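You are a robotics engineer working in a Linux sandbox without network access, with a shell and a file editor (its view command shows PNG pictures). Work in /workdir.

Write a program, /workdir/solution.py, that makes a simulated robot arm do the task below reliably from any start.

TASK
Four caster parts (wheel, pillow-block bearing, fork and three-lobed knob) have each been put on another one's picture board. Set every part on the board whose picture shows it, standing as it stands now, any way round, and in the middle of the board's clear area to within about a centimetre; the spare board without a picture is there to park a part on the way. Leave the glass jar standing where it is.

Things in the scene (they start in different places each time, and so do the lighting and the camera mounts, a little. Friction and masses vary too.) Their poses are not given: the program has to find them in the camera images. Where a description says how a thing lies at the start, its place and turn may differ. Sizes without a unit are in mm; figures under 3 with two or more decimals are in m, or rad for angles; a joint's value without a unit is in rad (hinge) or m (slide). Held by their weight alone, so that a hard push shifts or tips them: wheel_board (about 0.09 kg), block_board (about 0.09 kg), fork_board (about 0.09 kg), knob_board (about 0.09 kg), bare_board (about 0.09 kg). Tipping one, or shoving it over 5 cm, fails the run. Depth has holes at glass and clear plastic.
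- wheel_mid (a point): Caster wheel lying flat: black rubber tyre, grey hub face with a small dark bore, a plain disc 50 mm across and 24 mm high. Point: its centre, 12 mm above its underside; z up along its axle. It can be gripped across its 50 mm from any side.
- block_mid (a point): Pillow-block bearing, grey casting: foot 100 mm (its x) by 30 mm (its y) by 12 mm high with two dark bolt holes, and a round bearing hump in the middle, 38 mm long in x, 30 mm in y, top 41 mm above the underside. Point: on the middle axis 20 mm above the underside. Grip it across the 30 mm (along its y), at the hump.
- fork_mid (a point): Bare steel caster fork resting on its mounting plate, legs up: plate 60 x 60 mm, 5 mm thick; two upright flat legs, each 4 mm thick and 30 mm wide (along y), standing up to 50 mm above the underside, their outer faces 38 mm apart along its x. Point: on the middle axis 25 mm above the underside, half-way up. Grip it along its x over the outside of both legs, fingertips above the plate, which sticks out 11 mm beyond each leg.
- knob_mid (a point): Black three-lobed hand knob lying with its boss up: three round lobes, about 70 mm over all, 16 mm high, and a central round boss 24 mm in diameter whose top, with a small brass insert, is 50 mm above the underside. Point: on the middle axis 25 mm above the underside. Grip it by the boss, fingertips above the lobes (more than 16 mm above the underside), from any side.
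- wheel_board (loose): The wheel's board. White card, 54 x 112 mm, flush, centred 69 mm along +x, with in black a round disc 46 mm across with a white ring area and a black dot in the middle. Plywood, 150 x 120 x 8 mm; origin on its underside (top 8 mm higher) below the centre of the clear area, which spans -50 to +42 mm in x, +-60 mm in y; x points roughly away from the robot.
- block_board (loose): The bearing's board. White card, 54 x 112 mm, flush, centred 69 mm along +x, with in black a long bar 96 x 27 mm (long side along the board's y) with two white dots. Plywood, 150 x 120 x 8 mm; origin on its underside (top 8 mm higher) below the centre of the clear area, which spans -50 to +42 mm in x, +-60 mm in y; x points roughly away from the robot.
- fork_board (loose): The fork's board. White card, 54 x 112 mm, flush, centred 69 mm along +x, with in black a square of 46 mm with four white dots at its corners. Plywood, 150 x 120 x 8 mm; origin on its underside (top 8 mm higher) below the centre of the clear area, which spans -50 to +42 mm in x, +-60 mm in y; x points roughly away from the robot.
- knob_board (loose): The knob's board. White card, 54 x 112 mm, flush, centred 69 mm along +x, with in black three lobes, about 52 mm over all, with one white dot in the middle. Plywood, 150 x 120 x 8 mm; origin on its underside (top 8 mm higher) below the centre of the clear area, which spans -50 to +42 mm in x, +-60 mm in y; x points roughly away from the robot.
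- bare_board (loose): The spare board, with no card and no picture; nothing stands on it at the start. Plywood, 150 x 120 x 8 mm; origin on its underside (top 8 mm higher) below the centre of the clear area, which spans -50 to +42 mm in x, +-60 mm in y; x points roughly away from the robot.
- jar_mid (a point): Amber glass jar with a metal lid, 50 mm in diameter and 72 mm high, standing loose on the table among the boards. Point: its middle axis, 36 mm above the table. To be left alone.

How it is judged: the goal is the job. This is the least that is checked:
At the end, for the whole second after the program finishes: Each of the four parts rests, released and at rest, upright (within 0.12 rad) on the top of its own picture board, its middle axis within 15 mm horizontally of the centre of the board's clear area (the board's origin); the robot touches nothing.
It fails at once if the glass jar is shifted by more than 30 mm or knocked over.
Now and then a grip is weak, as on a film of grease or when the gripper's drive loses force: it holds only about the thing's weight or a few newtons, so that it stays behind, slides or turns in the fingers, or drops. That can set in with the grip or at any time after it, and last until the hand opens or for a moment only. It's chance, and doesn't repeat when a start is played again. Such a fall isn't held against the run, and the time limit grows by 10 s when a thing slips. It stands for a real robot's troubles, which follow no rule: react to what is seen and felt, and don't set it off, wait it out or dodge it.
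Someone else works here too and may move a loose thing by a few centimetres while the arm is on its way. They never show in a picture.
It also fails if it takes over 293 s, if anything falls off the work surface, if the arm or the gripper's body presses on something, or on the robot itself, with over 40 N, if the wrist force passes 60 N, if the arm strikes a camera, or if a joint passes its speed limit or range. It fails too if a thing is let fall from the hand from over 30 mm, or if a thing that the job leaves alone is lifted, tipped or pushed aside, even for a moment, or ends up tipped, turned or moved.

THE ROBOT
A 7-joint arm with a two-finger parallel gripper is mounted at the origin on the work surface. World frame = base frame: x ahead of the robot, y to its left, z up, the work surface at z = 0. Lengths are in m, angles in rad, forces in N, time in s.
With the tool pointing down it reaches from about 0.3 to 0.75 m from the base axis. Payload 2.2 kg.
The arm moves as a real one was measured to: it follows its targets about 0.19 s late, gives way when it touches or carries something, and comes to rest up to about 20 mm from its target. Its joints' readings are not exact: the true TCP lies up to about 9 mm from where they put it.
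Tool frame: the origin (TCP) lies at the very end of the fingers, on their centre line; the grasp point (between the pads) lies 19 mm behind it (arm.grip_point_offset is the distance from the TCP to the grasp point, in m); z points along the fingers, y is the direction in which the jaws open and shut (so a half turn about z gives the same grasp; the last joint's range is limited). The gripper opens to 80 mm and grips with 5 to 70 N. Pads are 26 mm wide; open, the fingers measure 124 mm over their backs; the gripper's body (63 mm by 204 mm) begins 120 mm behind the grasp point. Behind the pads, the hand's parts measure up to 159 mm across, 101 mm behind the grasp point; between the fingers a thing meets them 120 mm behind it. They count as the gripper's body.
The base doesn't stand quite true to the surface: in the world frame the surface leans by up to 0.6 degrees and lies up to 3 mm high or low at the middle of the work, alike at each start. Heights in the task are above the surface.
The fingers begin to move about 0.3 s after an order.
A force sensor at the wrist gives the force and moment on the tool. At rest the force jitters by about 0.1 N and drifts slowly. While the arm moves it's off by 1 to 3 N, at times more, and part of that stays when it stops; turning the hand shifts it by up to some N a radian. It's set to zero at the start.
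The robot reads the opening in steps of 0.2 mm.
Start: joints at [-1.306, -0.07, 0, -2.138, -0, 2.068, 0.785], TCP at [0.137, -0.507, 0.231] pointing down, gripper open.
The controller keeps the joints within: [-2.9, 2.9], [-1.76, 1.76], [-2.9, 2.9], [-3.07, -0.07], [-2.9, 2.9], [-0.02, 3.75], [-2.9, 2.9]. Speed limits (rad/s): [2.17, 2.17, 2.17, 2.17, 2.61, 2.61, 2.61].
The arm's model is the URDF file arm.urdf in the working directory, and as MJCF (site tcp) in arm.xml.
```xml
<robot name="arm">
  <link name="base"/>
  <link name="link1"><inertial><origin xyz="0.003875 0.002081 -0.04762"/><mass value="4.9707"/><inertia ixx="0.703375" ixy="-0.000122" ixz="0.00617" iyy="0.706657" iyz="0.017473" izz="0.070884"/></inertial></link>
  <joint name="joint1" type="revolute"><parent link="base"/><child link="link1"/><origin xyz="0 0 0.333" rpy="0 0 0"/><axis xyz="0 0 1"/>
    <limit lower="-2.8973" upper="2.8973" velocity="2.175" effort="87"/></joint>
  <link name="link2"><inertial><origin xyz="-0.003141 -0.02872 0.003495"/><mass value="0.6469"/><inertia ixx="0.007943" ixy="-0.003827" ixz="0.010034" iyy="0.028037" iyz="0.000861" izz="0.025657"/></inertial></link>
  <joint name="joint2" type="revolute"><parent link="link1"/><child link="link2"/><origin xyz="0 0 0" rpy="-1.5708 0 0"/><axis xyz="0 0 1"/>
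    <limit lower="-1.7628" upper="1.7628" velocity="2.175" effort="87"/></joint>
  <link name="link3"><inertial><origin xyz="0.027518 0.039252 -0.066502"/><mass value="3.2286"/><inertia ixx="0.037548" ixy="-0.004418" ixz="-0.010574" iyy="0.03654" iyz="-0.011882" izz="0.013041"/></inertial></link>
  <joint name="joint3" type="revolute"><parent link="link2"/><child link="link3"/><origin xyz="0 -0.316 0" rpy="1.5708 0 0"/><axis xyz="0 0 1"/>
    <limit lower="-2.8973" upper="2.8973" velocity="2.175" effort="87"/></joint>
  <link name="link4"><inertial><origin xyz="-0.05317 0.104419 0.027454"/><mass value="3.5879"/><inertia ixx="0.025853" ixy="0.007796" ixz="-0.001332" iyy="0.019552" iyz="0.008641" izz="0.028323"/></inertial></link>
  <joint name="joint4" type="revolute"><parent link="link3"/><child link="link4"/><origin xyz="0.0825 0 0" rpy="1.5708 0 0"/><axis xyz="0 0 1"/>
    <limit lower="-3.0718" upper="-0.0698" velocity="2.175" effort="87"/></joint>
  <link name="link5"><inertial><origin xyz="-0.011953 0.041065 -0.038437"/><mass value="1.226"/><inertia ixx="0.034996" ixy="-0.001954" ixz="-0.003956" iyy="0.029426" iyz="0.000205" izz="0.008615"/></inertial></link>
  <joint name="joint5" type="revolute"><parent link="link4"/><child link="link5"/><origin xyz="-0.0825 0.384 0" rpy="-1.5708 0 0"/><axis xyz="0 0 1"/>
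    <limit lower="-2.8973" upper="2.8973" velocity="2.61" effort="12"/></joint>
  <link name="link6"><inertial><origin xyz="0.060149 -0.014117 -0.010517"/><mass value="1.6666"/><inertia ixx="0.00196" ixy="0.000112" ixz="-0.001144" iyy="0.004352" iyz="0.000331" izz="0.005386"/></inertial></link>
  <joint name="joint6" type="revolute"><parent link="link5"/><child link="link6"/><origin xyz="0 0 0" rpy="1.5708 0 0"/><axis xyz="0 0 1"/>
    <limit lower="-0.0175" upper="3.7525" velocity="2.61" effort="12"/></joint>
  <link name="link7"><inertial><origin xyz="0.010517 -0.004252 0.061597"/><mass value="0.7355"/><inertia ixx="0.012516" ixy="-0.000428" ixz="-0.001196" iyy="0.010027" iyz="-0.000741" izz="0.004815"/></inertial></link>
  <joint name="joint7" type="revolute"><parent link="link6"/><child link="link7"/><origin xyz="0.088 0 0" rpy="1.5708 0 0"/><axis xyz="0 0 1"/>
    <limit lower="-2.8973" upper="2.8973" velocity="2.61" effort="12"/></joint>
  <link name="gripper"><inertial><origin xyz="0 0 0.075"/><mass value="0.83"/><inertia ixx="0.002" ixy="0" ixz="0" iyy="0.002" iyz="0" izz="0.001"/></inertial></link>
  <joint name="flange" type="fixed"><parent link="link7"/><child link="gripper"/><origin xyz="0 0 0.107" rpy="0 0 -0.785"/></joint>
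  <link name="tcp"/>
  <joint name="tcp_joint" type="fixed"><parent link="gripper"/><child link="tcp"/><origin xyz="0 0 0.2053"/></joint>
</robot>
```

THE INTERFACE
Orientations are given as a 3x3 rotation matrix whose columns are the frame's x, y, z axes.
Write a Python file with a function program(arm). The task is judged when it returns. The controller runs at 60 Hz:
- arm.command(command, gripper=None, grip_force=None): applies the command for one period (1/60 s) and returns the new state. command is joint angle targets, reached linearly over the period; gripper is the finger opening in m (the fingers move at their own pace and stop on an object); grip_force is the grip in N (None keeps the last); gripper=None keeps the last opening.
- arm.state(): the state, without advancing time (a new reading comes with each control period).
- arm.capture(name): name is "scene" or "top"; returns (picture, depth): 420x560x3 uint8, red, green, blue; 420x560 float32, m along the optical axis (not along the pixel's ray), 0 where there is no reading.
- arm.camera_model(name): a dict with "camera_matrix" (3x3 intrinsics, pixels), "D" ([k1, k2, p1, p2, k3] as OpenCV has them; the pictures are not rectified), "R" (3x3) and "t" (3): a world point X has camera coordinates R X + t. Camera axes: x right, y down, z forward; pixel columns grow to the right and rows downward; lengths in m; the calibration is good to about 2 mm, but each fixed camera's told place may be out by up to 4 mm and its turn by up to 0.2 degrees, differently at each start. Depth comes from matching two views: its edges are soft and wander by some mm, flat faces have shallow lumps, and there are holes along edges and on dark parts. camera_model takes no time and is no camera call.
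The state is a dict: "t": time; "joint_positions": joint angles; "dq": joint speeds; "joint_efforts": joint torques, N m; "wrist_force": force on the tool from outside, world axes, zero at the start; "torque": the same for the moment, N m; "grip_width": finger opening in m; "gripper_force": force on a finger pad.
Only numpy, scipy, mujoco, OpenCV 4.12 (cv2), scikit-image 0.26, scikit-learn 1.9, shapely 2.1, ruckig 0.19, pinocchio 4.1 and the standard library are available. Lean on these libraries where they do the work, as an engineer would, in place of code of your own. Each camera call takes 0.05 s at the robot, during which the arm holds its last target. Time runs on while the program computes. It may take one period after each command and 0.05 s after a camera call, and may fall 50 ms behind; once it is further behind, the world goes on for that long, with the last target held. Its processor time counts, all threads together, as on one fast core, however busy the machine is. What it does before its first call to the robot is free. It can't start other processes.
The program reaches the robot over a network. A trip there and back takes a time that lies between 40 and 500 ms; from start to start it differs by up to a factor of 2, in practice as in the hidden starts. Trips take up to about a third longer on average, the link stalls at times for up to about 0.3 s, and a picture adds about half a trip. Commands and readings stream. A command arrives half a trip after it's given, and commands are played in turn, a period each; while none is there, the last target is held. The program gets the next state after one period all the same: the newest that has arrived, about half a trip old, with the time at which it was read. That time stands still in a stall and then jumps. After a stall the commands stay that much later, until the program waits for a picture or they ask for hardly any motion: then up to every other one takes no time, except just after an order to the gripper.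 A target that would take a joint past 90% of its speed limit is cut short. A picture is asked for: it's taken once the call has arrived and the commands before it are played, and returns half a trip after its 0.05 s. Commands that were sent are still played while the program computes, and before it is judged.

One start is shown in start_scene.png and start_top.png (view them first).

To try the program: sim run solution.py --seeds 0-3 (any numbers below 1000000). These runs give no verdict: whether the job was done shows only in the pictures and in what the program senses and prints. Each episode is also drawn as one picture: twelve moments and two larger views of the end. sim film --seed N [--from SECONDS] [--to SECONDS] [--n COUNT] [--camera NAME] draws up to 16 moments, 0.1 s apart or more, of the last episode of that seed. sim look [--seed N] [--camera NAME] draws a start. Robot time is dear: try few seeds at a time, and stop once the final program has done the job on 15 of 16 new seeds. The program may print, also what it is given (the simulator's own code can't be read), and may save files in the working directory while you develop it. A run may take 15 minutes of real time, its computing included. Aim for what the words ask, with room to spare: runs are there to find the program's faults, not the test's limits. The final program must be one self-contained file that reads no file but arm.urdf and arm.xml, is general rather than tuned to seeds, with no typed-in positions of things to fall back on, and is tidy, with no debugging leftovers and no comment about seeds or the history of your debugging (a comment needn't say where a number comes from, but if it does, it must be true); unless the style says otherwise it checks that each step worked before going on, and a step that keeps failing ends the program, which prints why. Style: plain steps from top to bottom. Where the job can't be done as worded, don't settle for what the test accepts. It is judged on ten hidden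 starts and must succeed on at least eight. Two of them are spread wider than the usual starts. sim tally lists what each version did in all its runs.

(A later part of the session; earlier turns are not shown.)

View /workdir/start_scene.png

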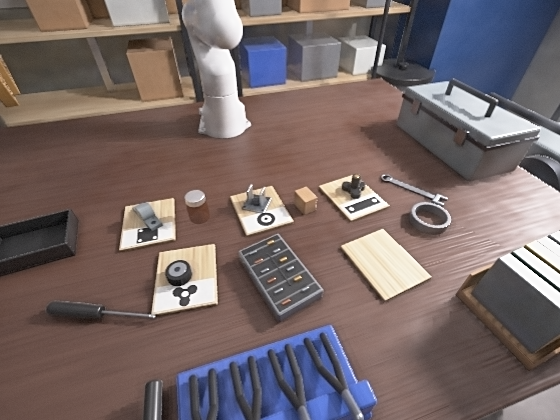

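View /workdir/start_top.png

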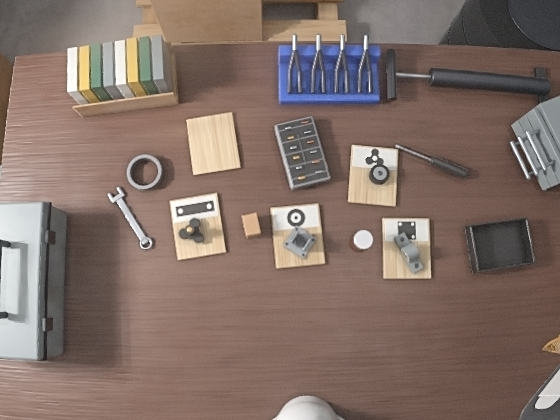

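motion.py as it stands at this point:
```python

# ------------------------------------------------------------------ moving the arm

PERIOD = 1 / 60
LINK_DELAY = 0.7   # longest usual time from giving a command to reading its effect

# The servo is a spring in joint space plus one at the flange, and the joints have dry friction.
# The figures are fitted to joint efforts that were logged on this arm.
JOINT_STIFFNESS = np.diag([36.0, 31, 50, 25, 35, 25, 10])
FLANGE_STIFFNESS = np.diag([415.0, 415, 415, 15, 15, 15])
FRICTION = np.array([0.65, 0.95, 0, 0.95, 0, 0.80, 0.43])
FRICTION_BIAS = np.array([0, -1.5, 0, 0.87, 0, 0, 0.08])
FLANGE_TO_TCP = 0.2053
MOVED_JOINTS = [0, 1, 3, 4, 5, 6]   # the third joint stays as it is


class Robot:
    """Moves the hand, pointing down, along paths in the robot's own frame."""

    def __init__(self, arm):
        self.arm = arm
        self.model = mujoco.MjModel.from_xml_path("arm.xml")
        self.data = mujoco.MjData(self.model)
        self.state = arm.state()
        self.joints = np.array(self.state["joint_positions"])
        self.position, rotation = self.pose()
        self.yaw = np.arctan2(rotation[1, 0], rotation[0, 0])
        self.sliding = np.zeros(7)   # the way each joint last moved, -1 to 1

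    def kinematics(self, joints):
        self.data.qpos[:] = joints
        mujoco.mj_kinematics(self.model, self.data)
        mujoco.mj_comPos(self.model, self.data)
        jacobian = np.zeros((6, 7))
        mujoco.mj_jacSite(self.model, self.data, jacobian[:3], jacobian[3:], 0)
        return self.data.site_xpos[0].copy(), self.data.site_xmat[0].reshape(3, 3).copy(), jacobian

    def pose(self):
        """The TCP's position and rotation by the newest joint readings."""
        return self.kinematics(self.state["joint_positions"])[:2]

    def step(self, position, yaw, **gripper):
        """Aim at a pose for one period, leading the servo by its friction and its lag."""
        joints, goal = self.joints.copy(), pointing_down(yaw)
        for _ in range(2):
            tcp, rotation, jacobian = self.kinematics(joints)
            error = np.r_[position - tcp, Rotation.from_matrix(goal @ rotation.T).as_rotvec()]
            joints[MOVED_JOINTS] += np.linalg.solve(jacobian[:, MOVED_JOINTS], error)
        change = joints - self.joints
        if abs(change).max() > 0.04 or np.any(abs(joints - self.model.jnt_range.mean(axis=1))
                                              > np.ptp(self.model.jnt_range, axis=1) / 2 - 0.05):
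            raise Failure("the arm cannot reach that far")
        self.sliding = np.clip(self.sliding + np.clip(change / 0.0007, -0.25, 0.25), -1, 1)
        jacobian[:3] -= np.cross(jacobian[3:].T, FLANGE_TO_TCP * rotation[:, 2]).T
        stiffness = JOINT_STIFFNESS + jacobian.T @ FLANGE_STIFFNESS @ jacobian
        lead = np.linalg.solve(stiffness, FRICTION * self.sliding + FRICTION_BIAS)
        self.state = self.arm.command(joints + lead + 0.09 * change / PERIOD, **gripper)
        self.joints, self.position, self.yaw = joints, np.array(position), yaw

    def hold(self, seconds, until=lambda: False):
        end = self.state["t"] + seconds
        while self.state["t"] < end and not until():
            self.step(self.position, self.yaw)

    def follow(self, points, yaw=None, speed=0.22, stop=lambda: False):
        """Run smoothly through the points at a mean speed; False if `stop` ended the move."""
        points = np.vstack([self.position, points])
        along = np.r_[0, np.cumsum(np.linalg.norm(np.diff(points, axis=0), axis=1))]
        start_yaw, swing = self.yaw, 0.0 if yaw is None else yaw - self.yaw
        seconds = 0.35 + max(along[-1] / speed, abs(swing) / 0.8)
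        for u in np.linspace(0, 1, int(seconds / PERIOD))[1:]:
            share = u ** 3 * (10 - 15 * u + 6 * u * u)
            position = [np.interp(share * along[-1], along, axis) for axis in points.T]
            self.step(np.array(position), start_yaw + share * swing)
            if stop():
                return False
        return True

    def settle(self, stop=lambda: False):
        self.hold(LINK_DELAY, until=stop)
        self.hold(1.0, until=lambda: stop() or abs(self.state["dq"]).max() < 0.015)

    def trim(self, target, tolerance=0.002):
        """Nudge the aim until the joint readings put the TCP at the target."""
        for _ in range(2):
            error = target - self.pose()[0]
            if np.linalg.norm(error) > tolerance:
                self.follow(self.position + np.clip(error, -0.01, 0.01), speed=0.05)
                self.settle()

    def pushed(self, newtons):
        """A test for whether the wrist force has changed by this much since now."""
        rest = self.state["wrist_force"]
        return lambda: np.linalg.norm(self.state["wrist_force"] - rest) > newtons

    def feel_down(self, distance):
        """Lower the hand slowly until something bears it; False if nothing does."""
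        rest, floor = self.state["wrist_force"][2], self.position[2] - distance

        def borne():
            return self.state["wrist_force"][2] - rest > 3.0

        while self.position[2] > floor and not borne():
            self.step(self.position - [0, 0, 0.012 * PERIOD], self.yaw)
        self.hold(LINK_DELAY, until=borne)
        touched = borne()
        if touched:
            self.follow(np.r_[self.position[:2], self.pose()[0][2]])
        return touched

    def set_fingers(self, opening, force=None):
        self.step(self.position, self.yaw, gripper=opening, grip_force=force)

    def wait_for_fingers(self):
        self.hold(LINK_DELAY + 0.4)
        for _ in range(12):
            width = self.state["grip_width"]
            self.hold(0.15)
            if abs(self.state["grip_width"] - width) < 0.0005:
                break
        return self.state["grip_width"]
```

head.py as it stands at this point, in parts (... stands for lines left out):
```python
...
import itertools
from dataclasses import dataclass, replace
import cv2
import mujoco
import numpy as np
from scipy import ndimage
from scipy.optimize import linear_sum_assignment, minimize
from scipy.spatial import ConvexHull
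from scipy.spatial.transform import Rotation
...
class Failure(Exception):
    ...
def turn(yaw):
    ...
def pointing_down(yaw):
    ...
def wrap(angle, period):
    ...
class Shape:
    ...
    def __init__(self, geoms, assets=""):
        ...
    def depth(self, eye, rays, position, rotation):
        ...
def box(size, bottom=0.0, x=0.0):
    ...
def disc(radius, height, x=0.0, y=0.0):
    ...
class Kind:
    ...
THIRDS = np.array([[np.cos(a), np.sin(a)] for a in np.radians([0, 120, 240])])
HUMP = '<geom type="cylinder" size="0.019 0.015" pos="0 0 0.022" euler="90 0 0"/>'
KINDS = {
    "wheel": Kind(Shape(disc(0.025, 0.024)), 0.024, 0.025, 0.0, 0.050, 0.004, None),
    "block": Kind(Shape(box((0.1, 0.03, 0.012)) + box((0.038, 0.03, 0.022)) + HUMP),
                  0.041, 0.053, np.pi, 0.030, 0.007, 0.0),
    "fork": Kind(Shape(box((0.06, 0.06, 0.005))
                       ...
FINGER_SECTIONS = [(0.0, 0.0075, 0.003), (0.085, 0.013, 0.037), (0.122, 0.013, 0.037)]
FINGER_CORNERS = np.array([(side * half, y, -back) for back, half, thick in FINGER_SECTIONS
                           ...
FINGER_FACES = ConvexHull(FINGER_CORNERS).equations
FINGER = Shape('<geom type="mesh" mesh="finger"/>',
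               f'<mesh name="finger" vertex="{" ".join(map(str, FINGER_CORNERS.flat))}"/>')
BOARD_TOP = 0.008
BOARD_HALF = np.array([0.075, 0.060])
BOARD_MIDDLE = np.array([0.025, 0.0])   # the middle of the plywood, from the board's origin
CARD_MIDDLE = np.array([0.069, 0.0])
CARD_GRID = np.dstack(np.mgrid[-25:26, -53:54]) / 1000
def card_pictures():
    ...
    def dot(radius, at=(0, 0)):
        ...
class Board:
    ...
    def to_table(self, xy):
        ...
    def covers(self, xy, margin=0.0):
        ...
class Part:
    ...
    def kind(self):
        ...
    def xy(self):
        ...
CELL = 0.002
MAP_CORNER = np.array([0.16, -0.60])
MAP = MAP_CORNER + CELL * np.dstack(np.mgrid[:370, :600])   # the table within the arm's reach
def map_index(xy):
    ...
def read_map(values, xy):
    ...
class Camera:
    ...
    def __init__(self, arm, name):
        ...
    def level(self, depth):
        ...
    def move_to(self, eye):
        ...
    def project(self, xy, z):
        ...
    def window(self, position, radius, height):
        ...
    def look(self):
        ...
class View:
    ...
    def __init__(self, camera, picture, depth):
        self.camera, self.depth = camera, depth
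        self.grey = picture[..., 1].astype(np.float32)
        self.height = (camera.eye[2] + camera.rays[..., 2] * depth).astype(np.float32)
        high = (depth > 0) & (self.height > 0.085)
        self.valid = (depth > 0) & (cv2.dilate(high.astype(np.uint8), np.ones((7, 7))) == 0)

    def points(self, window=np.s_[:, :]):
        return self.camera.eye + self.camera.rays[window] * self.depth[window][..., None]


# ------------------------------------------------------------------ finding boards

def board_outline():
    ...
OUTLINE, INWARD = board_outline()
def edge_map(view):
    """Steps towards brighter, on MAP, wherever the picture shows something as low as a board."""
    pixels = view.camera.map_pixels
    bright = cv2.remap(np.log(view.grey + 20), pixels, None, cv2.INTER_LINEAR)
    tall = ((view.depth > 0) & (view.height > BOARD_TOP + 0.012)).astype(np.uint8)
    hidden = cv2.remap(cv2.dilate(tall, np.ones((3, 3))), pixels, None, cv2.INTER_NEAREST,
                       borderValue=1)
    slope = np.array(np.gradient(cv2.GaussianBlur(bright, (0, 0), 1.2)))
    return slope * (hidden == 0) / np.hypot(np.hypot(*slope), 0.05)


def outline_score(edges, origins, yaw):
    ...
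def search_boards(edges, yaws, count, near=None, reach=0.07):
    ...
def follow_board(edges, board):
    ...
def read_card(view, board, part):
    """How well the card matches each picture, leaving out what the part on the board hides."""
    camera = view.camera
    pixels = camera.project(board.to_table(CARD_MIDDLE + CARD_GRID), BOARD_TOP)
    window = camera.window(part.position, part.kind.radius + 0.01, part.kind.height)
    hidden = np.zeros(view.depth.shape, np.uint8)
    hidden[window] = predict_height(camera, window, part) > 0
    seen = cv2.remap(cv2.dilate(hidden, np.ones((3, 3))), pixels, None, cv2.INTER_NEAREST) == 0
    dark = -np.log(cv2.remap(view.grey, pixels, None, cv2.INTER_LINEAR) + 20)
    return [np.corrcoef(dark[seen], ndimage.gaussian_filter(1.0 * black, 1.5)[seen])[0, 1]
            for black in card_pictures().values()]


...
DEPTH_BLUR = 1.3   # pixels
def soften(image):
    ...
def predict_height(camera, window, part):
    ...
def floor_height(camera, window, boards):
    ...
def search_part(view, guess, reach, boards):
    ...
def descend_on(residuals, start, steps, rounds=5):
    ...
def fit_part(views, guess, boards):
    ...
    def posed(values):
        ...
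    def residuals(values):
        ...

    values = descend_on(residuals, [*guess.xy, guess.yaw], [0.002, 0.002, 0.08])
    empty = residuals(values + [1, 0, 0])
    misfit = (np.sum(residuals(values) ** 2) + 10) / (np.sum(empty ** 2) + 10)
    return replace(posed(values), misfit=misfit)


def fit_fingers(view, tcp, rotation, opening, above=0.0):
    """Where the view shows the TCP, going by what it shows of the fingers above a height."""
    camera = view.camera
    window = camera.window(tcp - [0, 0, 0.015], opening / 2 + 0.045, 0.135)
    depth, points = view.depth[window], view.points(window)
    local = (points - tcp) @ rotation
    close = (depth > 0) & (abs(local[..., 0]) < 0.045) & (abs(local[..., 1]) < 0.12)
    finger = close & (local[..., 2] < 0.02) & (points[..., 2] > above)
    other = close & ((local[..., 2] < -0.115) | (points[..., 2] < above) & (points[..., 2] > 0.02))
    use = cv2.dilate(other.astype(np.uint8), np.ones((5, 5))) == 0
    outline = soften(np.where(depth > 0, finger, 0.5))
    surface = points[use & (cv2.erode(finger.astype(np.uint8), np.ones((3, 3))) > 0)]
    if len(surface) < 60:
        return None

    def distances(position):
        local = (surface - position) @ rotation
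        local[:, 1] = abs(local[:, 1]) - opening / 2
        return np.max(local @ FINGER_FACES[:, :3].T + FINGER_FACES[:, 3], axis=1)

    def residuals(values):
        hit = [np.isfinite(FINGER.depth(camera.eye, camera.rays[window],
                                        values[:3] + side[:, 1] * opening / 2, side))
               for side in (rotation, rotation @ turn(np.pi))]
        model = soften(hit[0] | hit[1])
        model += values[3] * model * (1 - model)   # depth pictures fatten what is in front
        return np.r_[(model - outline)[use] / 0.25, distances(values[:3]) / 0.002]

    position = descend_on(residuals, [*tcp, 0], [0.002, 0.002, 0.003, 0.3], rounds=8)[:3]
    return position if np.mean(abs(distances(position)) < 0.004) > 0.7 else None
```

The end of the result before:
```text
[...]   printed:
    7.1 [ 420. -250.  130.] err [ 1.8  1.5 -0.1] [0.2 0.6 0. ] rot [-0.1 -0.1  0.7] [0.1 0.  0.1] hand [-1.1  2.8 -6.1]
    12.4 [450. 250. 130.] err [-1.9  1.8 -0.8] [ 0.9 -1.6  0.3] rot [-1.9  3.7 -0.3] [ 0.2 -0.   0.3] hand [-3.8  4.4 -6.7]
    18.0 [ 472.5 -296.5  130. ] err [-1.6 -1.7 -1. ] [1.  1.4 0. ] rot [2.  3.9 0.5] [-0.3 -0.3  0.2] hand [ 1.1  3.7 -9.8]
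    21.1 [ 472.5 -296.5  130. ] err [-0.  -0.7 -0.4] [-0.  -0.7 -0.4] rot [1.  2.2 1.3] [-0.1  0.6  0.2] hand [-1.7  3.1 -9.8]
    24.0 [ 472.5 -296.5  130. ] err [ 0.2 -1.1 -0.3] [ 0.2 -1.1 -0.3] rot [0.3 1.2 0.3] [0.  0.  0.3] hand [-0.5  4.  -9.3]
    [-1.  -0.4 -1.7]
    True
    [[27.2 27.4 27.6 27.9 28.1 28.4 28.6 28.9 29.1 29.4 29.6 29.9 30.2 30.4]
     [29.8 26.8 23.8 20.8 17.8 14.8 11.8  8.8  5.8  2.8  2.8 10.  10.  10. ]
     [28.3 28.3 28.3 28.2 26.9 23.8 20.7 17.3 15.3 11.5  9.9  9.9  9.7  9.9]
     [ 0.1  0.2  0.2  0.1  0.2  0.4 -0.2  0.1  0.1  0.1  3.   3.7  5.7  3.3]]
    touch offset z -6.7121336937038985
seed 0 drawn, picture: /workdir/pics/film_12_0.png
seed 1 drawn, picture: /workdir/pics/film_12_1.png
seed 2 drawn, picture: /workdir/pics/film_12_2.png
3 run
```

```bash
cd /workdir; python - <<'E'
s=open('motion.py').read()
a=s.index('    def step(');b=s.index('    def hold(')
s=s[:a]+'''    def solve(self, joints, position, yaw):
        """The joint angles for a pose, starting from angles close to it."""
        joints, goal = joints.copy(), pointing_down(yaw)
        middle, span = self.model.jnt_range.mean(axis=1), np.ptp(self.model.jnt_range, axis=1)
        for _ in range(12):
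            tcp, rotation, jacobian = self.kinematics(joints)
            error = np.r_[position - tcp, Rotation.from_matrix(goal @ rotation.T).as_rotvec()]
            if abs(error).max() < 1e-5 and np.all(abs(joints - middle) < span / 2 - 0.06):
                return joints
            joints[MOVED_JOINTS] += np.linalg.solve(jacobian[:, MOVED_JOINTS], error)
        raise Failure(f"the arm cannot reach {np.round(position, 3)}")

    def step(self, position, yaw, **gripper):
        """Aim at a pose for one period, leading the servo by its friction and its lag."""
        joints = self.solve(self.joints, position, yaw)
        change = joints - self.joints
        self.sliding = np.clip(self.sliding + np.clip(change / 0.0007, -0.25, 0.25), -1, 1)
        _, rotation, jacobian = self.kinematics(joints)
        jacobian[:3] -= np.cross(jacobian[3:].T, FLANGE_TO_TCP * rotation[:, 2]).T
        stiffness = JOINT_STIFFNESS + jacobian.T @ FLANGE_STIFFNESS @ jacobian
        lead = np.linalg.solve(stiffness, FRICTION * self.sliding + FRICTION_BIAS)
        self.state = self.arm.command(joints + lead + 0.06 * change / PERIOD, **gripper)
        self.joints, self.position, self.yaw = joints, np.array(position), yaw

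'''+s[b:]
a=s.index('        start_yaw, swing');b=s.index('    def settle(')
s=s[:a]+'''        yaws = (self.yaw, self.yaw if yaw is None else yaw)

        def pose_at(share):
            position = [np.interp(share * along[-1], along, axis) for axis in points.T]
            return np.array(position), np.interp(share, (0, 1), yaws)

        def ease(count):
            u = np.linspace(0, 1, count + 1)[1:]
            return u ** 3 * (10 - 15 * u + 6 * u * u)

        trial = [self.joints]
        for share in ease(30):
            trial.append(self.solve(trial[-1], *pose_at(share)))
        seconds = max(0.35 + along[-1] / speed, 30 * abs(np.diff(trial, axis=0)).max() / JOINT_SPEED)
        for share in ease(int(seconds / PERIOD)):
            self.step(*pose_at(share))
            if stop():
                return False
        return True

'''+s[b:]
a=s.index('    def feel_down(');b=s.index('    def set_fingers(')
s=s[:a]+'''    def feel_down(self, distance):
        """Lower the hand slowly until something bears it; False if nothing does.

        The force reading can mislead, so the hand must also have stayed behind its aim.
        """
        floor, sag = self.position[2] - distance, self.pose()[0][2] - self.position[2]
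        while self.position[2] > floor:
            rest = self.state["wrist_force"][2]
            while self.position[2] > floor and self.state["wrist_force"][2] < rest + 2.5:
                self.step(self.position - [0, 0, 0.016 * PERIOD], self.yaw)
            self.hold(LINK_DELAY)
            behind = self.pose()[0][2] - self.position[2] - sag
            if behind > 0.005:
                self.follow(self.position + [0, 0, behind - 0.003])
                return True
        return False

'''+s[b:]
s=s.replace("LINK_DELAY = 0.7","JOINT_SPEED = 1.2\nLINK_DELAY = 0.7")
open('motion.py','w').write(s)
E
cat > tail.py <<'E'

# ------------------------------------------------------------------ what is known of the bench

GOOD_FIT = 0.13    # a misfit below this needs no second opinion
WORST_FIT = 0.30


class Bench:
    """The boards, the parts and the clutter as last seen, and where the hand really is."""

    def __init__(self, arm):
        self.top, self.scene = Camera(arm, "top"), Camera(arm, "scene")
        self.boards, self.parts = {}, {}
        self.clutter = None      # the top camera's depth picture with the parts taken out
        self.hand_errors = []    # (TCP by the joints, how far from there the camera saw it)

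    def identify(self):
        """Find the five boards, the part on each, and the picture on each."""
        top, scene = self.top.look(), self.scene.look()
        boards = search_boards(edge_map(top), np.radians(np.arange(-60, 61, 4)), 5)
        if min(board.score for board in boards) < 0.55:
            raise Failure("five boards are not in sight")
        edges = edge_map(scene)
        shift = np.median([board.origin - follow_board(edges, board).origin for board in boards], 0)
        self.scene.move_to(self.scene.eye + np.r_[shift, 0])

        fits = [[locate([top, scene], Part(name, np.r_[board.to_table(BOARD_MIDDLE), BOARD_TOP], 0),
                        0.06, boards) for board in boards] for name in KINDS]
        _, taken = linear_sum_assignment([[min(part.misfit, 1) for part in row] for row in fits])
        parts = [row[i] for row, i in zip(fits, taken)]
        if max(part.misfit for part in parts) > WORST_FIT:
            raise Failure("the four parts are not in sight")

        matches = np.array([read_card(top, boards[i], part) for i, part in zip(taken, parts)])
        rows, pictures = linear_sum_assignment(matches, maximize=True)
        if matches[rows, pictures].min() < 0.5:
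            raise Failure("the cards cannot be read")
        self.parts = {part.name: part for part in parts}
        self.boards = {list(KINDS)[picture]: boards[i] for i, picture in zip(taken, pictures)}
        self.boards["bare"], = (board for i, board in enumerate(boards) if i not in taken)
        self.clutter = top.depth.copy()
        self.note_clutter(top)

    def survey(self):
        """Find the boards and the parts again."""
        views = [self.top.look(), self.scene.look()]
        edges = edge_map(views[0])
        for name, board in self.boards.items():
            self.boards[name] = follow_board(edges, board)
            if self.boards[name].score < 0.5:
                self.boards[name] = board
                raise Failure(f"the {name} board is not in sight")
        boards = list(self.boards.values())
        found = {name: locate(views, self.resting(name, part.xy), 0.06, boards)
                 for name, part in self.parts.items()}
        for name in sorted(found, key=lambda name: found[name].misfit):
            if found[name].misfit > GOOD_FIT:
                found[name] = self.find_stray(views, found[name], found)
        self.parts = found
        self.note_clutter(views[0])

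    def find_stray(self, views, part, found):
        """Look for a part wherever something stands that is not known as clutter."""
        top, boards = views[0], list(self.boards.values())
        before = cv2.dilate(View(self.top, None, self.clutter).solid_height(), np.ones((3, 3)))
        new = top.valid & (top.solid_height() > np.maximum(before, BOARD_TOP) + 0.007)
        labels, count = ndimage.label(ndimage.binary_opening(new))
        points, fits = top.points(), [part]
        for blob in (labels == label for label in range(1, count + 1)):
            if blob.sum() > 25:
                guess = self.resting(part.name, points[blob][:, :2].mean(axis=0))
                fits.append(locate(views, guess, 0.04, boards))
        others = [other for other in found.values()
                  if other.name != part.name and other.misfit < WORST_FIT]
        fits = [fit for fit in fits if fit.misfit < WORST_FIT and not any(
            np.linalg.norm(fit.xy - other.xy) < 0.03 and other.misfit < fit.misfit
            for other in others)]
        if not fits:
            raise Failure(f"the {part.name} is not to be seen standing upright")
        return min(fits, key=lambda fit: fit.misfit)

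    def resting(self, name, xy):
        on_board = any(board.covers(xy) for board in self.boards.values())
        return Part(name, np.r_[xy, BOARD_TOP * on_board], 0.0)

    def note_clutter(self, top):
        self.clutter[top.valid] = top.depth[top.valid]
        for part in self.parts.values():
            window = self.top.window(part.position, part.kind.radius + 0.02, part.kind.height)
            outline = (predict_height(self.top, window, part) > 0).astype(np.uint8)
            self.clutter[window][cv2.dilate(outline, np.ones((9, 9))) > 0] = 0

    def obstacles(self, but=None):
        """Points on top of all that stands on the table, but for one part."""
        points = View(self.top, None, cv2.medianBlur(self.clutter, 3)).points()
        clouds = [points[(points[..., 2] > BOARD_TOP + 0.006) & (points[..., 2] < 0.22)]]
        for part in self.parts.values():
            if part.name != but:
                near = MAP[np.linalg.norm(MAP - part.xy, axis=2) < part.kind.radius]
                clouds.append(np.c_[near, np.full(len(near), part.position[2] + part.kind.height)])
        return np.vstack(clouds)

    def off_centre(self, name):
        return np.linalg.norm(self.parts[name].xy - self.boards[name].origin)

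    def watch_hand(self, robot, view):
        """Note how far from the joints' TCP the view shows the real one."""
        tcp, rotation = robot.pose()
        tcp[2] -= self.scene.table @ [*tcp[:2], 1]
        seen = fit_fingers(view, tcp + self.hand_error(tcp), rotation, robot.state["grip_width"])
        if seen is not None and np.linalg.norm(seen - tcp) < 0.025:
            self.hand_errors.append((tcp, seen - tcp))
        if not self.hand_errors:
            raise Failure("the fingers are not in sight")

    def hand_error(self, point):
        if not self.hand_errors:
            return np.zeros(3)
        places, errors = np.moveaxis(self.hand_errors, 1, 0)
        weights = 1 / (0.12 ** 2 + np.sum((places - point)[:, :2] ** 2, axis=1))
        return np.average(errors, axis=0, weights=weights)

    def aim(self, xy, height):
        """The robot's target that brings the real TCP to a place in the table frame."""
        point = np.r_[xy, height]
        return point - self.hand_error(point) + [0, 0, self.scene.table @ [*xy, 1]]


# ------------------------------------------------------------------ keeping clear of things

HOVER = 0.13                        # fingertip height at which the scene camera sees under the hand
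LOOKOUT = np.array([0.20, 0.27])    # either side of the base, out of both cameras' way


def hand_clearance(obstacles, xy, height, yaw, opening):
    """The least horizontal gap between the hand, fingertips at this height, and the points."""
    x, y, above = ((obstacles - [*xy, height]) @ turn(yaw)).T
    body = above > 0.13
    finger_back = opening / 2 + np.interp(above, [0, 0.045, 0.085], [0.015, 0.022, 0.040])
    gaps = np.c_[abs(x) - np.where(body, 0.032, 0.013), abs(y) - np.where(body, 0.102, finger_back)]
    gaps = gaps[above > -0.004]
    distance = np.linalg.norm(np.maximum(gaps, 0), axis=1) + np.minimum(gaps.max(axis=1), 0)
    return distance.min(initial=1.0)


def choose_hand(bench, kind, name, xy, base, yaws, preferred):
    """The turn and opening of the hand with room round them, nearest the preferred turn."""
    obstacles = bench.obstacles(but=name)
    obstacles = obstacles[np.linalg.norm(obstacles[:, :2] - xy, axis=1) < 0.14]
    azimuth, choices = np.arctan2(xy[1], xy[0]), []
    for yaw, play in itertools.product(yaws, (0.040, 0.028, 0.018)):
        if -1.65 < yaw - azimuth < 2.2:
            opening = min(kind.width + play, 0.08)
            room = hand_clearance(obstacles, xy, base + kind.tip_height, yaw, opening)
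            merit = min(room, 0.015) + 0.15 * play - 0.001 * abs(yaw - preferred)
            choices.append((merit, room, yaw, opening))
    _, room, yaw, opening = max(choices)
    if room < 0:
        raise Failure(f"there is no room for the fingers round the {name}")
    return yaw, opening


def height_map(obstacles, radius):
    """On MAP: the highest point within a radius, or lower than it by the fingers' length for
    those that only the gripper's body comes near."""
    coarse = 3
    tops = np.full(np.array(MAP.shape[:2]) // coarse + 1, BOARD_TOP, np.float32)
    cells = np.rint(map_index(obstacles[:, :2]) / coarse).astype(int)
    inside = np.all((cells >= 0) & (cells < np.array(tops.shape)[:, None]), axis=0)
    np.maximum.at(tops, tuple(cells[:, inside]), obstacles[inside, 2])

    def widen(by):
        size = 2 * int(np.ceil(by / (coarse * CELL))) + 1
        return cv2.dilate(tops, cv2.getStructuringElement(cv2.MORPH_ELLIPSE, (size, size)))

    return np.maximum(widen(radius), widen(0.13) - 0.13).repeat(coarse, 0).repeat(coarse, 1)


def carry_path(bench, part, goal):
    """A smooth way to the goal that keeps low and goes round things, as (x, y, fingertip height).

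    The part clears everything on it even if it has slid down to the very fingertips.
    """
    kind = part.kind
    heights = height_map(bench.obstacles(but=part.name),
                         max(kind.radius, kind.width / 2 + 0.025) + 0.015)
    u = np.linspace(0, 1, 40)[:, None]
    bends = np.mgrid[-4:5, -4:5].reshape(2, -1).T * 0.08
    first, second = (bends[i.ravel(), None] for i in np.indices((len(bends), len(bends))))
    paths = part.xy + u * (goal - part.xy) + 3 * u * (1 - u) * ((1 - u) * first + u * second)
    moves = np.diff(paths, axis=1)
    strides, below = np.linalg.norm(moves, axis=2), read_map(heights, paths)
    bending = abs(wrap(np.diff(np.arctan2(moves[..., 1], moves[..., 0]), axis=1), 2 * np.pi))
    reach = np.linalg.norm(paths, axis=2)
    outside = np.maximum(0.35 - reach, 0) + np.maximum(reach - 0.72, 0)
    cost = (strides * (1 + 150 * (below[:, 1:] - BOARD_TOP) + 300 * outside[:, 1:])).sum(axis=1)
    best = np.argmin(cost + 0.03 * bending.sum(axis=1) + 0.3 * bending.max(axis=1))
    need = np.maximum(below[best], part.position[2])
    lift = ndimage.uniform_filter1d(ndimage.maximum_filter1d(need, 9), 7, mode="nearest")
    return np.c_[paths[best], lift + kind.height + 0.008]


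# ------------------------------------------------------------------ the steps

GRIP_FORCE = 40.0
CENTRED = 0.006         # a part further than this from its place is set down once more
CLOSE_ENOUGH = 0.009    # and one further than this again and again
TRIES = 4
LAST_START = 262.0      # a move begun later would not end within the time limit


def travel(robot, bench, xy, yaw):
    """Take the empty hand up and round the base to above a place."""
    ends = np.array([robot.position[:2], xy])
    reach = np.linspace(*np.linalg.norm(ends, axis=1), 30)
    azimuth = np.linspace(*np.arctan2(ends[:, 1], ends[:, 0]), 30)
    path = np.c_[reach * np.cos(azimuth), reach * np.sin(azimuth)]
    height = max(HOVER, read_map(height_map(bench.obstacles(), 0.07), path[3:]).max() + 0.03)
    start, goal = bench.aim(ends[0], height), bench.aim(xy, height)
    if robot.position[2] < start[2] - 0.015:
        robot.follow(np.r_[robot.position[:2], start[2]], speed=0.14)
    path += np.linspace(0, 1, 30)[:, None] * (goal[:2] - xy)
    points = np.c_[path, np.linspace(robot.position[2], goal[2], 30)]
    if not robot.follow(points[1:], yaw, speed=0.25, stop=robot.pushed(15)):
        raise Failure("the hand met something on its way")


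def survey(robot, bench):
    """Take the hand out of the cameras' way and see how things stand."""
    travel(robot, bench, LOOKOUT * [1, np.copysign(1, robot.position[1])], 0.0)
    robot.hold(0.2)
    for attempt in range(3):
        try:
            return bench.survey()
        except Failure:
            if attempt == 2:
                raise


def choose_move(bench, settled):
    """The next part to move and the board for it, or None when all are in place."""
    def blockers(board, name):
        return [other.name for other in bench.parts.values() if other.name != name
                and bench.boards[board].covers(other.xy, other.kind.radius / 2)]

    waiting = [name for name in KINDS
               if bench.off_centre(name) > (CLOSE_ENOUGH if name in settled else CENTRED)]
    for name in waiting:
        if not blockers(name, name):
            return name, name
    if not waiting:
        return None
    name = blockers(waiting[0], waiting[0])[0]
    for board in (name, "bare", *KINDS):
        if not blockers(board, name) and board != waiting[0]:
            return name, board
    raise Failure(f"there is no free board to park the {name} on")


def hover_over(robot, bench, name):
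    """Bring the open hand above a part, until a look from there finds it where it was."""
    for _ in range(3):
        part = bench.parts[name]
        kind, facing = part.kind, np.arctan2(*(bench.scene.eye[:2] - part.xy)[::-1])
        yaws = (np.arange(-12, 13) * np.pi / 12 if kind.hand_yaw is None
                else part.yaw + kind.hand_yaw + np.arange(-3, 3) * np.pi)
        yaw, opening = choose_hand(bench, kind, name, part.xy, part.position[2], yaws, facing)
        robot.set_fingers(opening)
        travel(robot, bench, part.xy, yaw)
        robot.settle()
        view = bench.scene.look()
        robot.hold(0.05)
        bench.watch_hand(robot, view)
        seen = locate([view], part, 0.06, list(bench.boards.values()))
        if seen.misfit > WORST_FIT:
            raise Failure(f"the {name} is no longer where it was")
        bench.parts[name] = seen
        twist = 0.0 if kind.hand_yaw is None else wrap(seen.yaw - part.yaw, np.pi)
        if np.linalg.norm(seen.xy - part.xy) < 0.008 and abs(twist) < 0.2:
            return replace(seen, position=(seen.position * 2 + part.position) / 3), yaw + twist / 2
    raise Failure(f"the {name} does not stay in one place")


def pick(robot, bench, name):
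    """Close the fingers on a part; returns a test for whether it has left them."""
    part, yaw = hover_over(robot, bench, name)
    kind, bumped = part.kind, robot.pushed(7)
    robot.follow(bench.aim(part.xy, part.position[2] + kind.height + 0.015), yaw, speed=0.12)
    target = bench.aim(part.xy, part.position[2] + kind.tip_height)
    robot.follow(target, speed=0.05, stop=bumped)
    robot.settle(stop=bumped)
    if bumped():
        raise Failure(f"the fingers came down on something at the {name}")
    robot.trim(target, tolerance=0.0025)
    robot.set_fingers(0.0, GRIP_FORCE)
    width = robot.wait_for_fingers()
    if abs(width - kind.width) > 0.005:
        raise Failure(f"the fingers closed to {1000 * width:.0f} mm at the {name}")
    return lambda: robot.state["grip_width"] < kind.width / 2


def carry(robot, bench, name, board, lost):
    """Lift the part and take it above a board; returns the opening with which to let go."""
    part, goal = bench.parts[name], bench.boards[board]
    lengthwise = np.pi / 2 + np.arange(-2, 2) * np.pi   # the block fits the clear area this way
    yaws = goal.yaw + (lengthwise if name == "block" else np.arange(-12, 13) * np.pi / 12)
    yaw, opening = choose_hand(bench, part.kind, name, goal.origin, BOARD_TOP, yaws, robot.yaw)
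    path = np.array([bench.aim(point[:2], point[2]) for point in carry_path(bench, part, goal.origin)])
    robot.follow(np.r_[robot.position[:2], path[0, 2]], speed=0.07)
    robot.settle(stop=lost)
    if lost():
        raise Failure(f"the {name} stayed behind")
    bumped = robot.pushed(12)
    robot.follow(path[1:], yaw, speed=0.15, stop=lambda: lost() or bumped())
    robot.settle(stop=lost)
    bench.parts[name] = bench.resting(name, robot.pose()[0][:2])
    if lost():
        raise Failure(f"the {name} fell on the way")
    if np.linalg.norm(robot.position - path[-1]) > 0.001:
        raise Failure(f"the {name} met something on the way")
    return opening


def place(robot, bench, name, board, lost):
    """Centre the part over the board as it lies now, and lower it until the board bears it."""
    kind, known = KINDS[name], bench.boards[board]
    seen = follow_board(edge_map(bench.scene.look()), known)
    if seen.score > 0.45 and np.linalg.norm(seen.origin - known.origin) > 0.005:
        bench.boards[board] = seen
    target = bench.aim(bench.boards[board].origin, BOARD_TOP + kind.height + 0.008)
    if np.linalg.norm(target - robot.position) > 0.002:
        robot.follow([np.r_[target[:2], robot.position[2]], target], speed=0.06, stop=lost)
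        robot.settle()
    robot.trim(target)
    bench.parts[name] = bench.resting(name, bench.boards[board].origin)
    if lost():
        raise Failure(f"the {name} fell above the board")
    if not robot.feel_down(kind.height - kind.tip_height + 0.028, stop=lost):
        raise Failure(f"the {name} fell" if lost() else f"no board was felt under the {name}")


def let_go(robot, opening):
    """Open the fingers, but only with nothing in them or with their load set down."""
    robot.set_fingers(opening)
    if robot.wait_for_fingers() < opening - 0.004:
        raise Failure("the fingers do not open")


def move_part(robot, bench, name, board):
    """Move one part to a board. Whatever goes wrong, the hand ends up empty."""
    held = False
    try:
        lost = pick(robot, bench, name)
        held = True
        opening = carry(robot, bench, name, board, lost)
        place(robot, bench, name, board, lost)
    except Failure:
        if held and not lost():
            robot.feel_down(robot.position[2] + 0.02, stop=lost)
        if robot.state["gripper_force"] > 0 or held and not lost():
            let_go(robot, min(robot.state["grip_width"] + 0.02, 0.08))
        raise
    let_go(robot, opening)


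def sort_parts(arm):
    bench = Bench(arm)
    for attempt in range(3):
        try:
            bench.identify()
            break
        except Failure:
            if attempt == 2:
                raise
    robot = Robot(arm)

    setbacks, settled = dict.fromkeys(KINDS, 0), set()
    while move := choose_move(bench, settled):
        name, board = move
        if setbacks[name] >= TRIES:
            raise Failure(f"moving the {name} went wrong {TRIES} times")
        if robot.state["t"] > LAST_START:
            raise Failure(f"there is no time left to move the {name}")
        print(f"{robot.state['t']:5.1f} s: {name} to the {board} board")
        if board == name and bench.off_centre(name) < 0.015:
            settled.add(name)
            setbacks[name] += 1
        try:
            move_part(robot, bench, name, board)
        except Failure as trouble:
            print(f"{robot.state['t']:5.1f} s: {trouble}")
            setbacks[name] += 1
        survey(robot, bench)
    print("Done; off centre by", ", ".join(
        f"{1000 * bench.off_centre(name):.1f} mm ({name})" for name in KINDS))


def program(arm):
    try:
        sort_parts(arm)
    except Failure as reason:
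        print(f"Stopped: {reason}.")
E
python - <<'E'
s=open('head.py').read()
s=s.replace('''def fit_fingers(''','''def locate(views, guess, reach, boards):
    return fit_part(views, search_part(views[0], guess, reach, boards), boards)


def fit_fingers(''')
s=s.replace('''        self.camera, self.depth = camera, depth
        self.grey = picture[..., 1].astype(np.float32)
''','''        self.camera, self.picture, self.depth = camera, picture, depth
''').replace('''    def points(self, window''','''    def brightness(self):
        return np.log(self.picture[..., 1].astype(np.float32) + 20)

    def solid_height(self):
        return np.where(self.depth > 0, self.height, 0).astype(np.float32)

    def points(self, window''').replace("np.log(view.grey + 20)","view.brightness()").replace("-np.log(cv2.remap(view.grey, pixels, None, cv2.INTER_LINEAR) + 20)","-cv2.remap(view.brightness(), pixels, None, cv2.INTER_LINEAR)")
open('head.py','w').write(s)
s=open('motion.py').read()
s=s.replace("def feel_down(self, distance):","def feel_down(self, distance, stop):").replace("        while self.position[2] > floor:","        while self.position[2] > floor and not stop():").replace('''            while self.position[2] > floor and self.state["wrist_force"][2] < rest + 2.5:''','''            while (self.position[2] > floor and not stop()
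                   and self.state["wrist_force"][2] < rest + 2.5):''')
open('motion.py','w').write(s)
E
cat head.py motion.py tail.py > solution.py
cat > hook.py <<'E'

# ---- development wrapper: records what the program is given
import pickle as _pk, time as _tm
_program=program
class _Spy:
    def __init__(s,a): s.a=a;s.log=[];s.caps=[];s.g=None
    def state(s): return s.a.state()
    def camera_model(s,n): return s.a.camera_model(n)
    def capture(s,n):
        r=s.a.capture(n);s.caps.append((n,r,s.a.state()));return r
    def command(s,q,**k):
        r=s.a.command(q,**k);s.g=k.get('gripper',s.g);s.log.append((q,s.g,r));return r
def program(arm):
    np.set_printoptions(precision=1,suppress=True,linewidth=170)
    spy=_Spy(arm);B=[]
    def wrapm(cls,n,after):
        f=getattr(cls,n)
        def g(self,*a,**k):
            r=f(self,*a,**k);after(self,r,*a);return r
        setattr(cls,n,g)
    def sv(b,r):
        B.append((len(spy.caps),{k:(v.origin,v.yaw) for k,v in b.boards.items()},{k:(v.position,v.yaw,v.misfit) for k,v in b.parts.items()}))
        mv={k:round(1e3*float(np.linalg.norm(v.origin-B[-2][1][k][0]))) for k,v in b.boards.items()} if len(B)>1 else {}
        print('      ',' '.join(f"{n}:{1e3*b.off_centre(n):.0f}/{p.misfit:.2f}" for n,p in b.parts.items()),{k:v for k,v in mv.items() if v>1},b.hand_errors[-1][1]*1e3 if b.hand_errors else '')
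    wrapm(Bench,'survey',sv);wrapm(Bench,'identify',sv)
    try: _program(spy)
    finally:
        k=int(abs(arm.camera_model('top')['t'][0])*1e7)%100000;print('file',k)
        _pk.dump(dict(log=spy.log,caps=spy.caps,B=B,top_model=arm.camera_model('top'),scene_model=arm.camera_model('scene')),open(f'data/r{k}.pkl','wb'))
E
cat solution.py hook.py > dev.py; time sim run dev.py --seeds 0-1
```

```text
seed 0: ran (197.16 s, 7.73 s of it while the program computed)
  peaks (forces smoothed over 0.04 s; joint_speed as a share of its limit): {'wrist_N': 9.37, 'joint_speed': 0.52}
  printed:
           wheel:265/0.09 block:568/0.07 fork:555/0.08 knob:304/0.04 {} 
      3.2 s: knob to the bare board
           wheel:265/0.12 block:568/0.05 fork:554/0.08 knob:318/0.10 {} [ 4.1  4.3 -7.7]
     32.4 s: wheel to the wheel board
           wheel:2/0.05 block:569/0.06 fork:554/0.08 knob:318/0.09 {} [ 2.   5.1 -5.5]
     57.8 s: knob to the knob board
           wheel:2/0.05 block:569/0.05 fork:554/0.08 knob:3/0.14 {} [ 2.7  5.8 -4.1]
     84.3 s: fork to the bare board
     97.3 s: the fork stayed behind
           wheel:2/0.04 block:569/0.05 fork:557/0.10 knob:2/0.09 {} [2.8 4.1 0.7]
    101.8 s: fork to the bare board
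           wheel:2/0.04 block:569/0.06 fork:567/0.05 knob:3/0.10 {} [2.7 4.1 1.8]
    130.5 s: block to the block board
           wheel:2/0.05 block:2/0.04 fork:568/0.07 knob:3/0.10 {} [ 2.9  3.3 -4.8]
    161.2 s: fork to the fork board
           wheel:1/0.04 block:1/0.05 fork:1/0.08 knob:3/0.09 {} [ 2.9  4.7 -0.2]
    Done; off centre by 1.1 mm (wheel), 0.7 mm (block), 1.3 mm (fork), 3.3 mm (knob)
    file 39114
seed 1: ran (91.58 s, 6.77 s of it while the program computed)
  peaks (forces smoothed over 0.04 s; joint_speed as a share of its limit): {'wrist_N': 6.44, 'joint_speed': 0.53}
  printed:
           wheel:589/0.08 block:328/0.04 fork:245/0.16 knob:275/0.06 {} 
      2.9 s: knob to the bare board
           wheel:589/0.08 block:328/0.04 fork:246/0.15 knob:181/0.05 {} [-5.4  7.6 -9.3]
     25.0 s: wheel to the wheel board
           wheel:2/0.07 block:329/0.05 fork:246/0.13 knob:181/0.05 {} [ -7.6  12.  -12.8]
     53.8 s: fork to the fork board
           wheel:2/0.07 block:329/0.06 fork:4/0.09 knob:182/0.04 {} [ -8.6  11.3 -10.9]
     79.5 s: block to the block board
     79.5 s: there is no room for the fingers round the block
           wheel:3/0.06 block:327/0.05 fork:3/0.10 knob:181/0.04 {} [ -8.6  11.3 -10.9]
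     81.8 s: block to the block board
     81.8 s: there is no room for the fingers round the block
           wheel:1/0.09 block:329/0.06 fork:3/0.09 knob:181/0.05 {} [ -8.6  11.3 -10.9]
     84.0 s: block to the block board
     84.0 s: there is no room for the fingers round the block
           wheel:2/0.07 block:328/0.05 fork:3/0.09 knob:181/0.05 {} [ -8.6  11.3 -10.9]
     86.2 s: block to the block board
     86.2 s: there is no room for the fingers round the block
           wheel:3/0.09 block:328/0.06 fork:3/0.07 knob:181/0.05 {} [ -8.6  11.3 -10.9]
    Stopped: moving the block went wrong 4 times.
    file 37694
seed 0 drawn, picture: /workdir/pics/film_14_0.png
seed 1 drawn, picture: /workdir/pics/film_14_1.png
2 run

real	2m13.531s
user	0m0.020s
sys	0m0.008s
```

View /workdir/pics/film_14_0.png

View /workdir/pics/film_14_1.png

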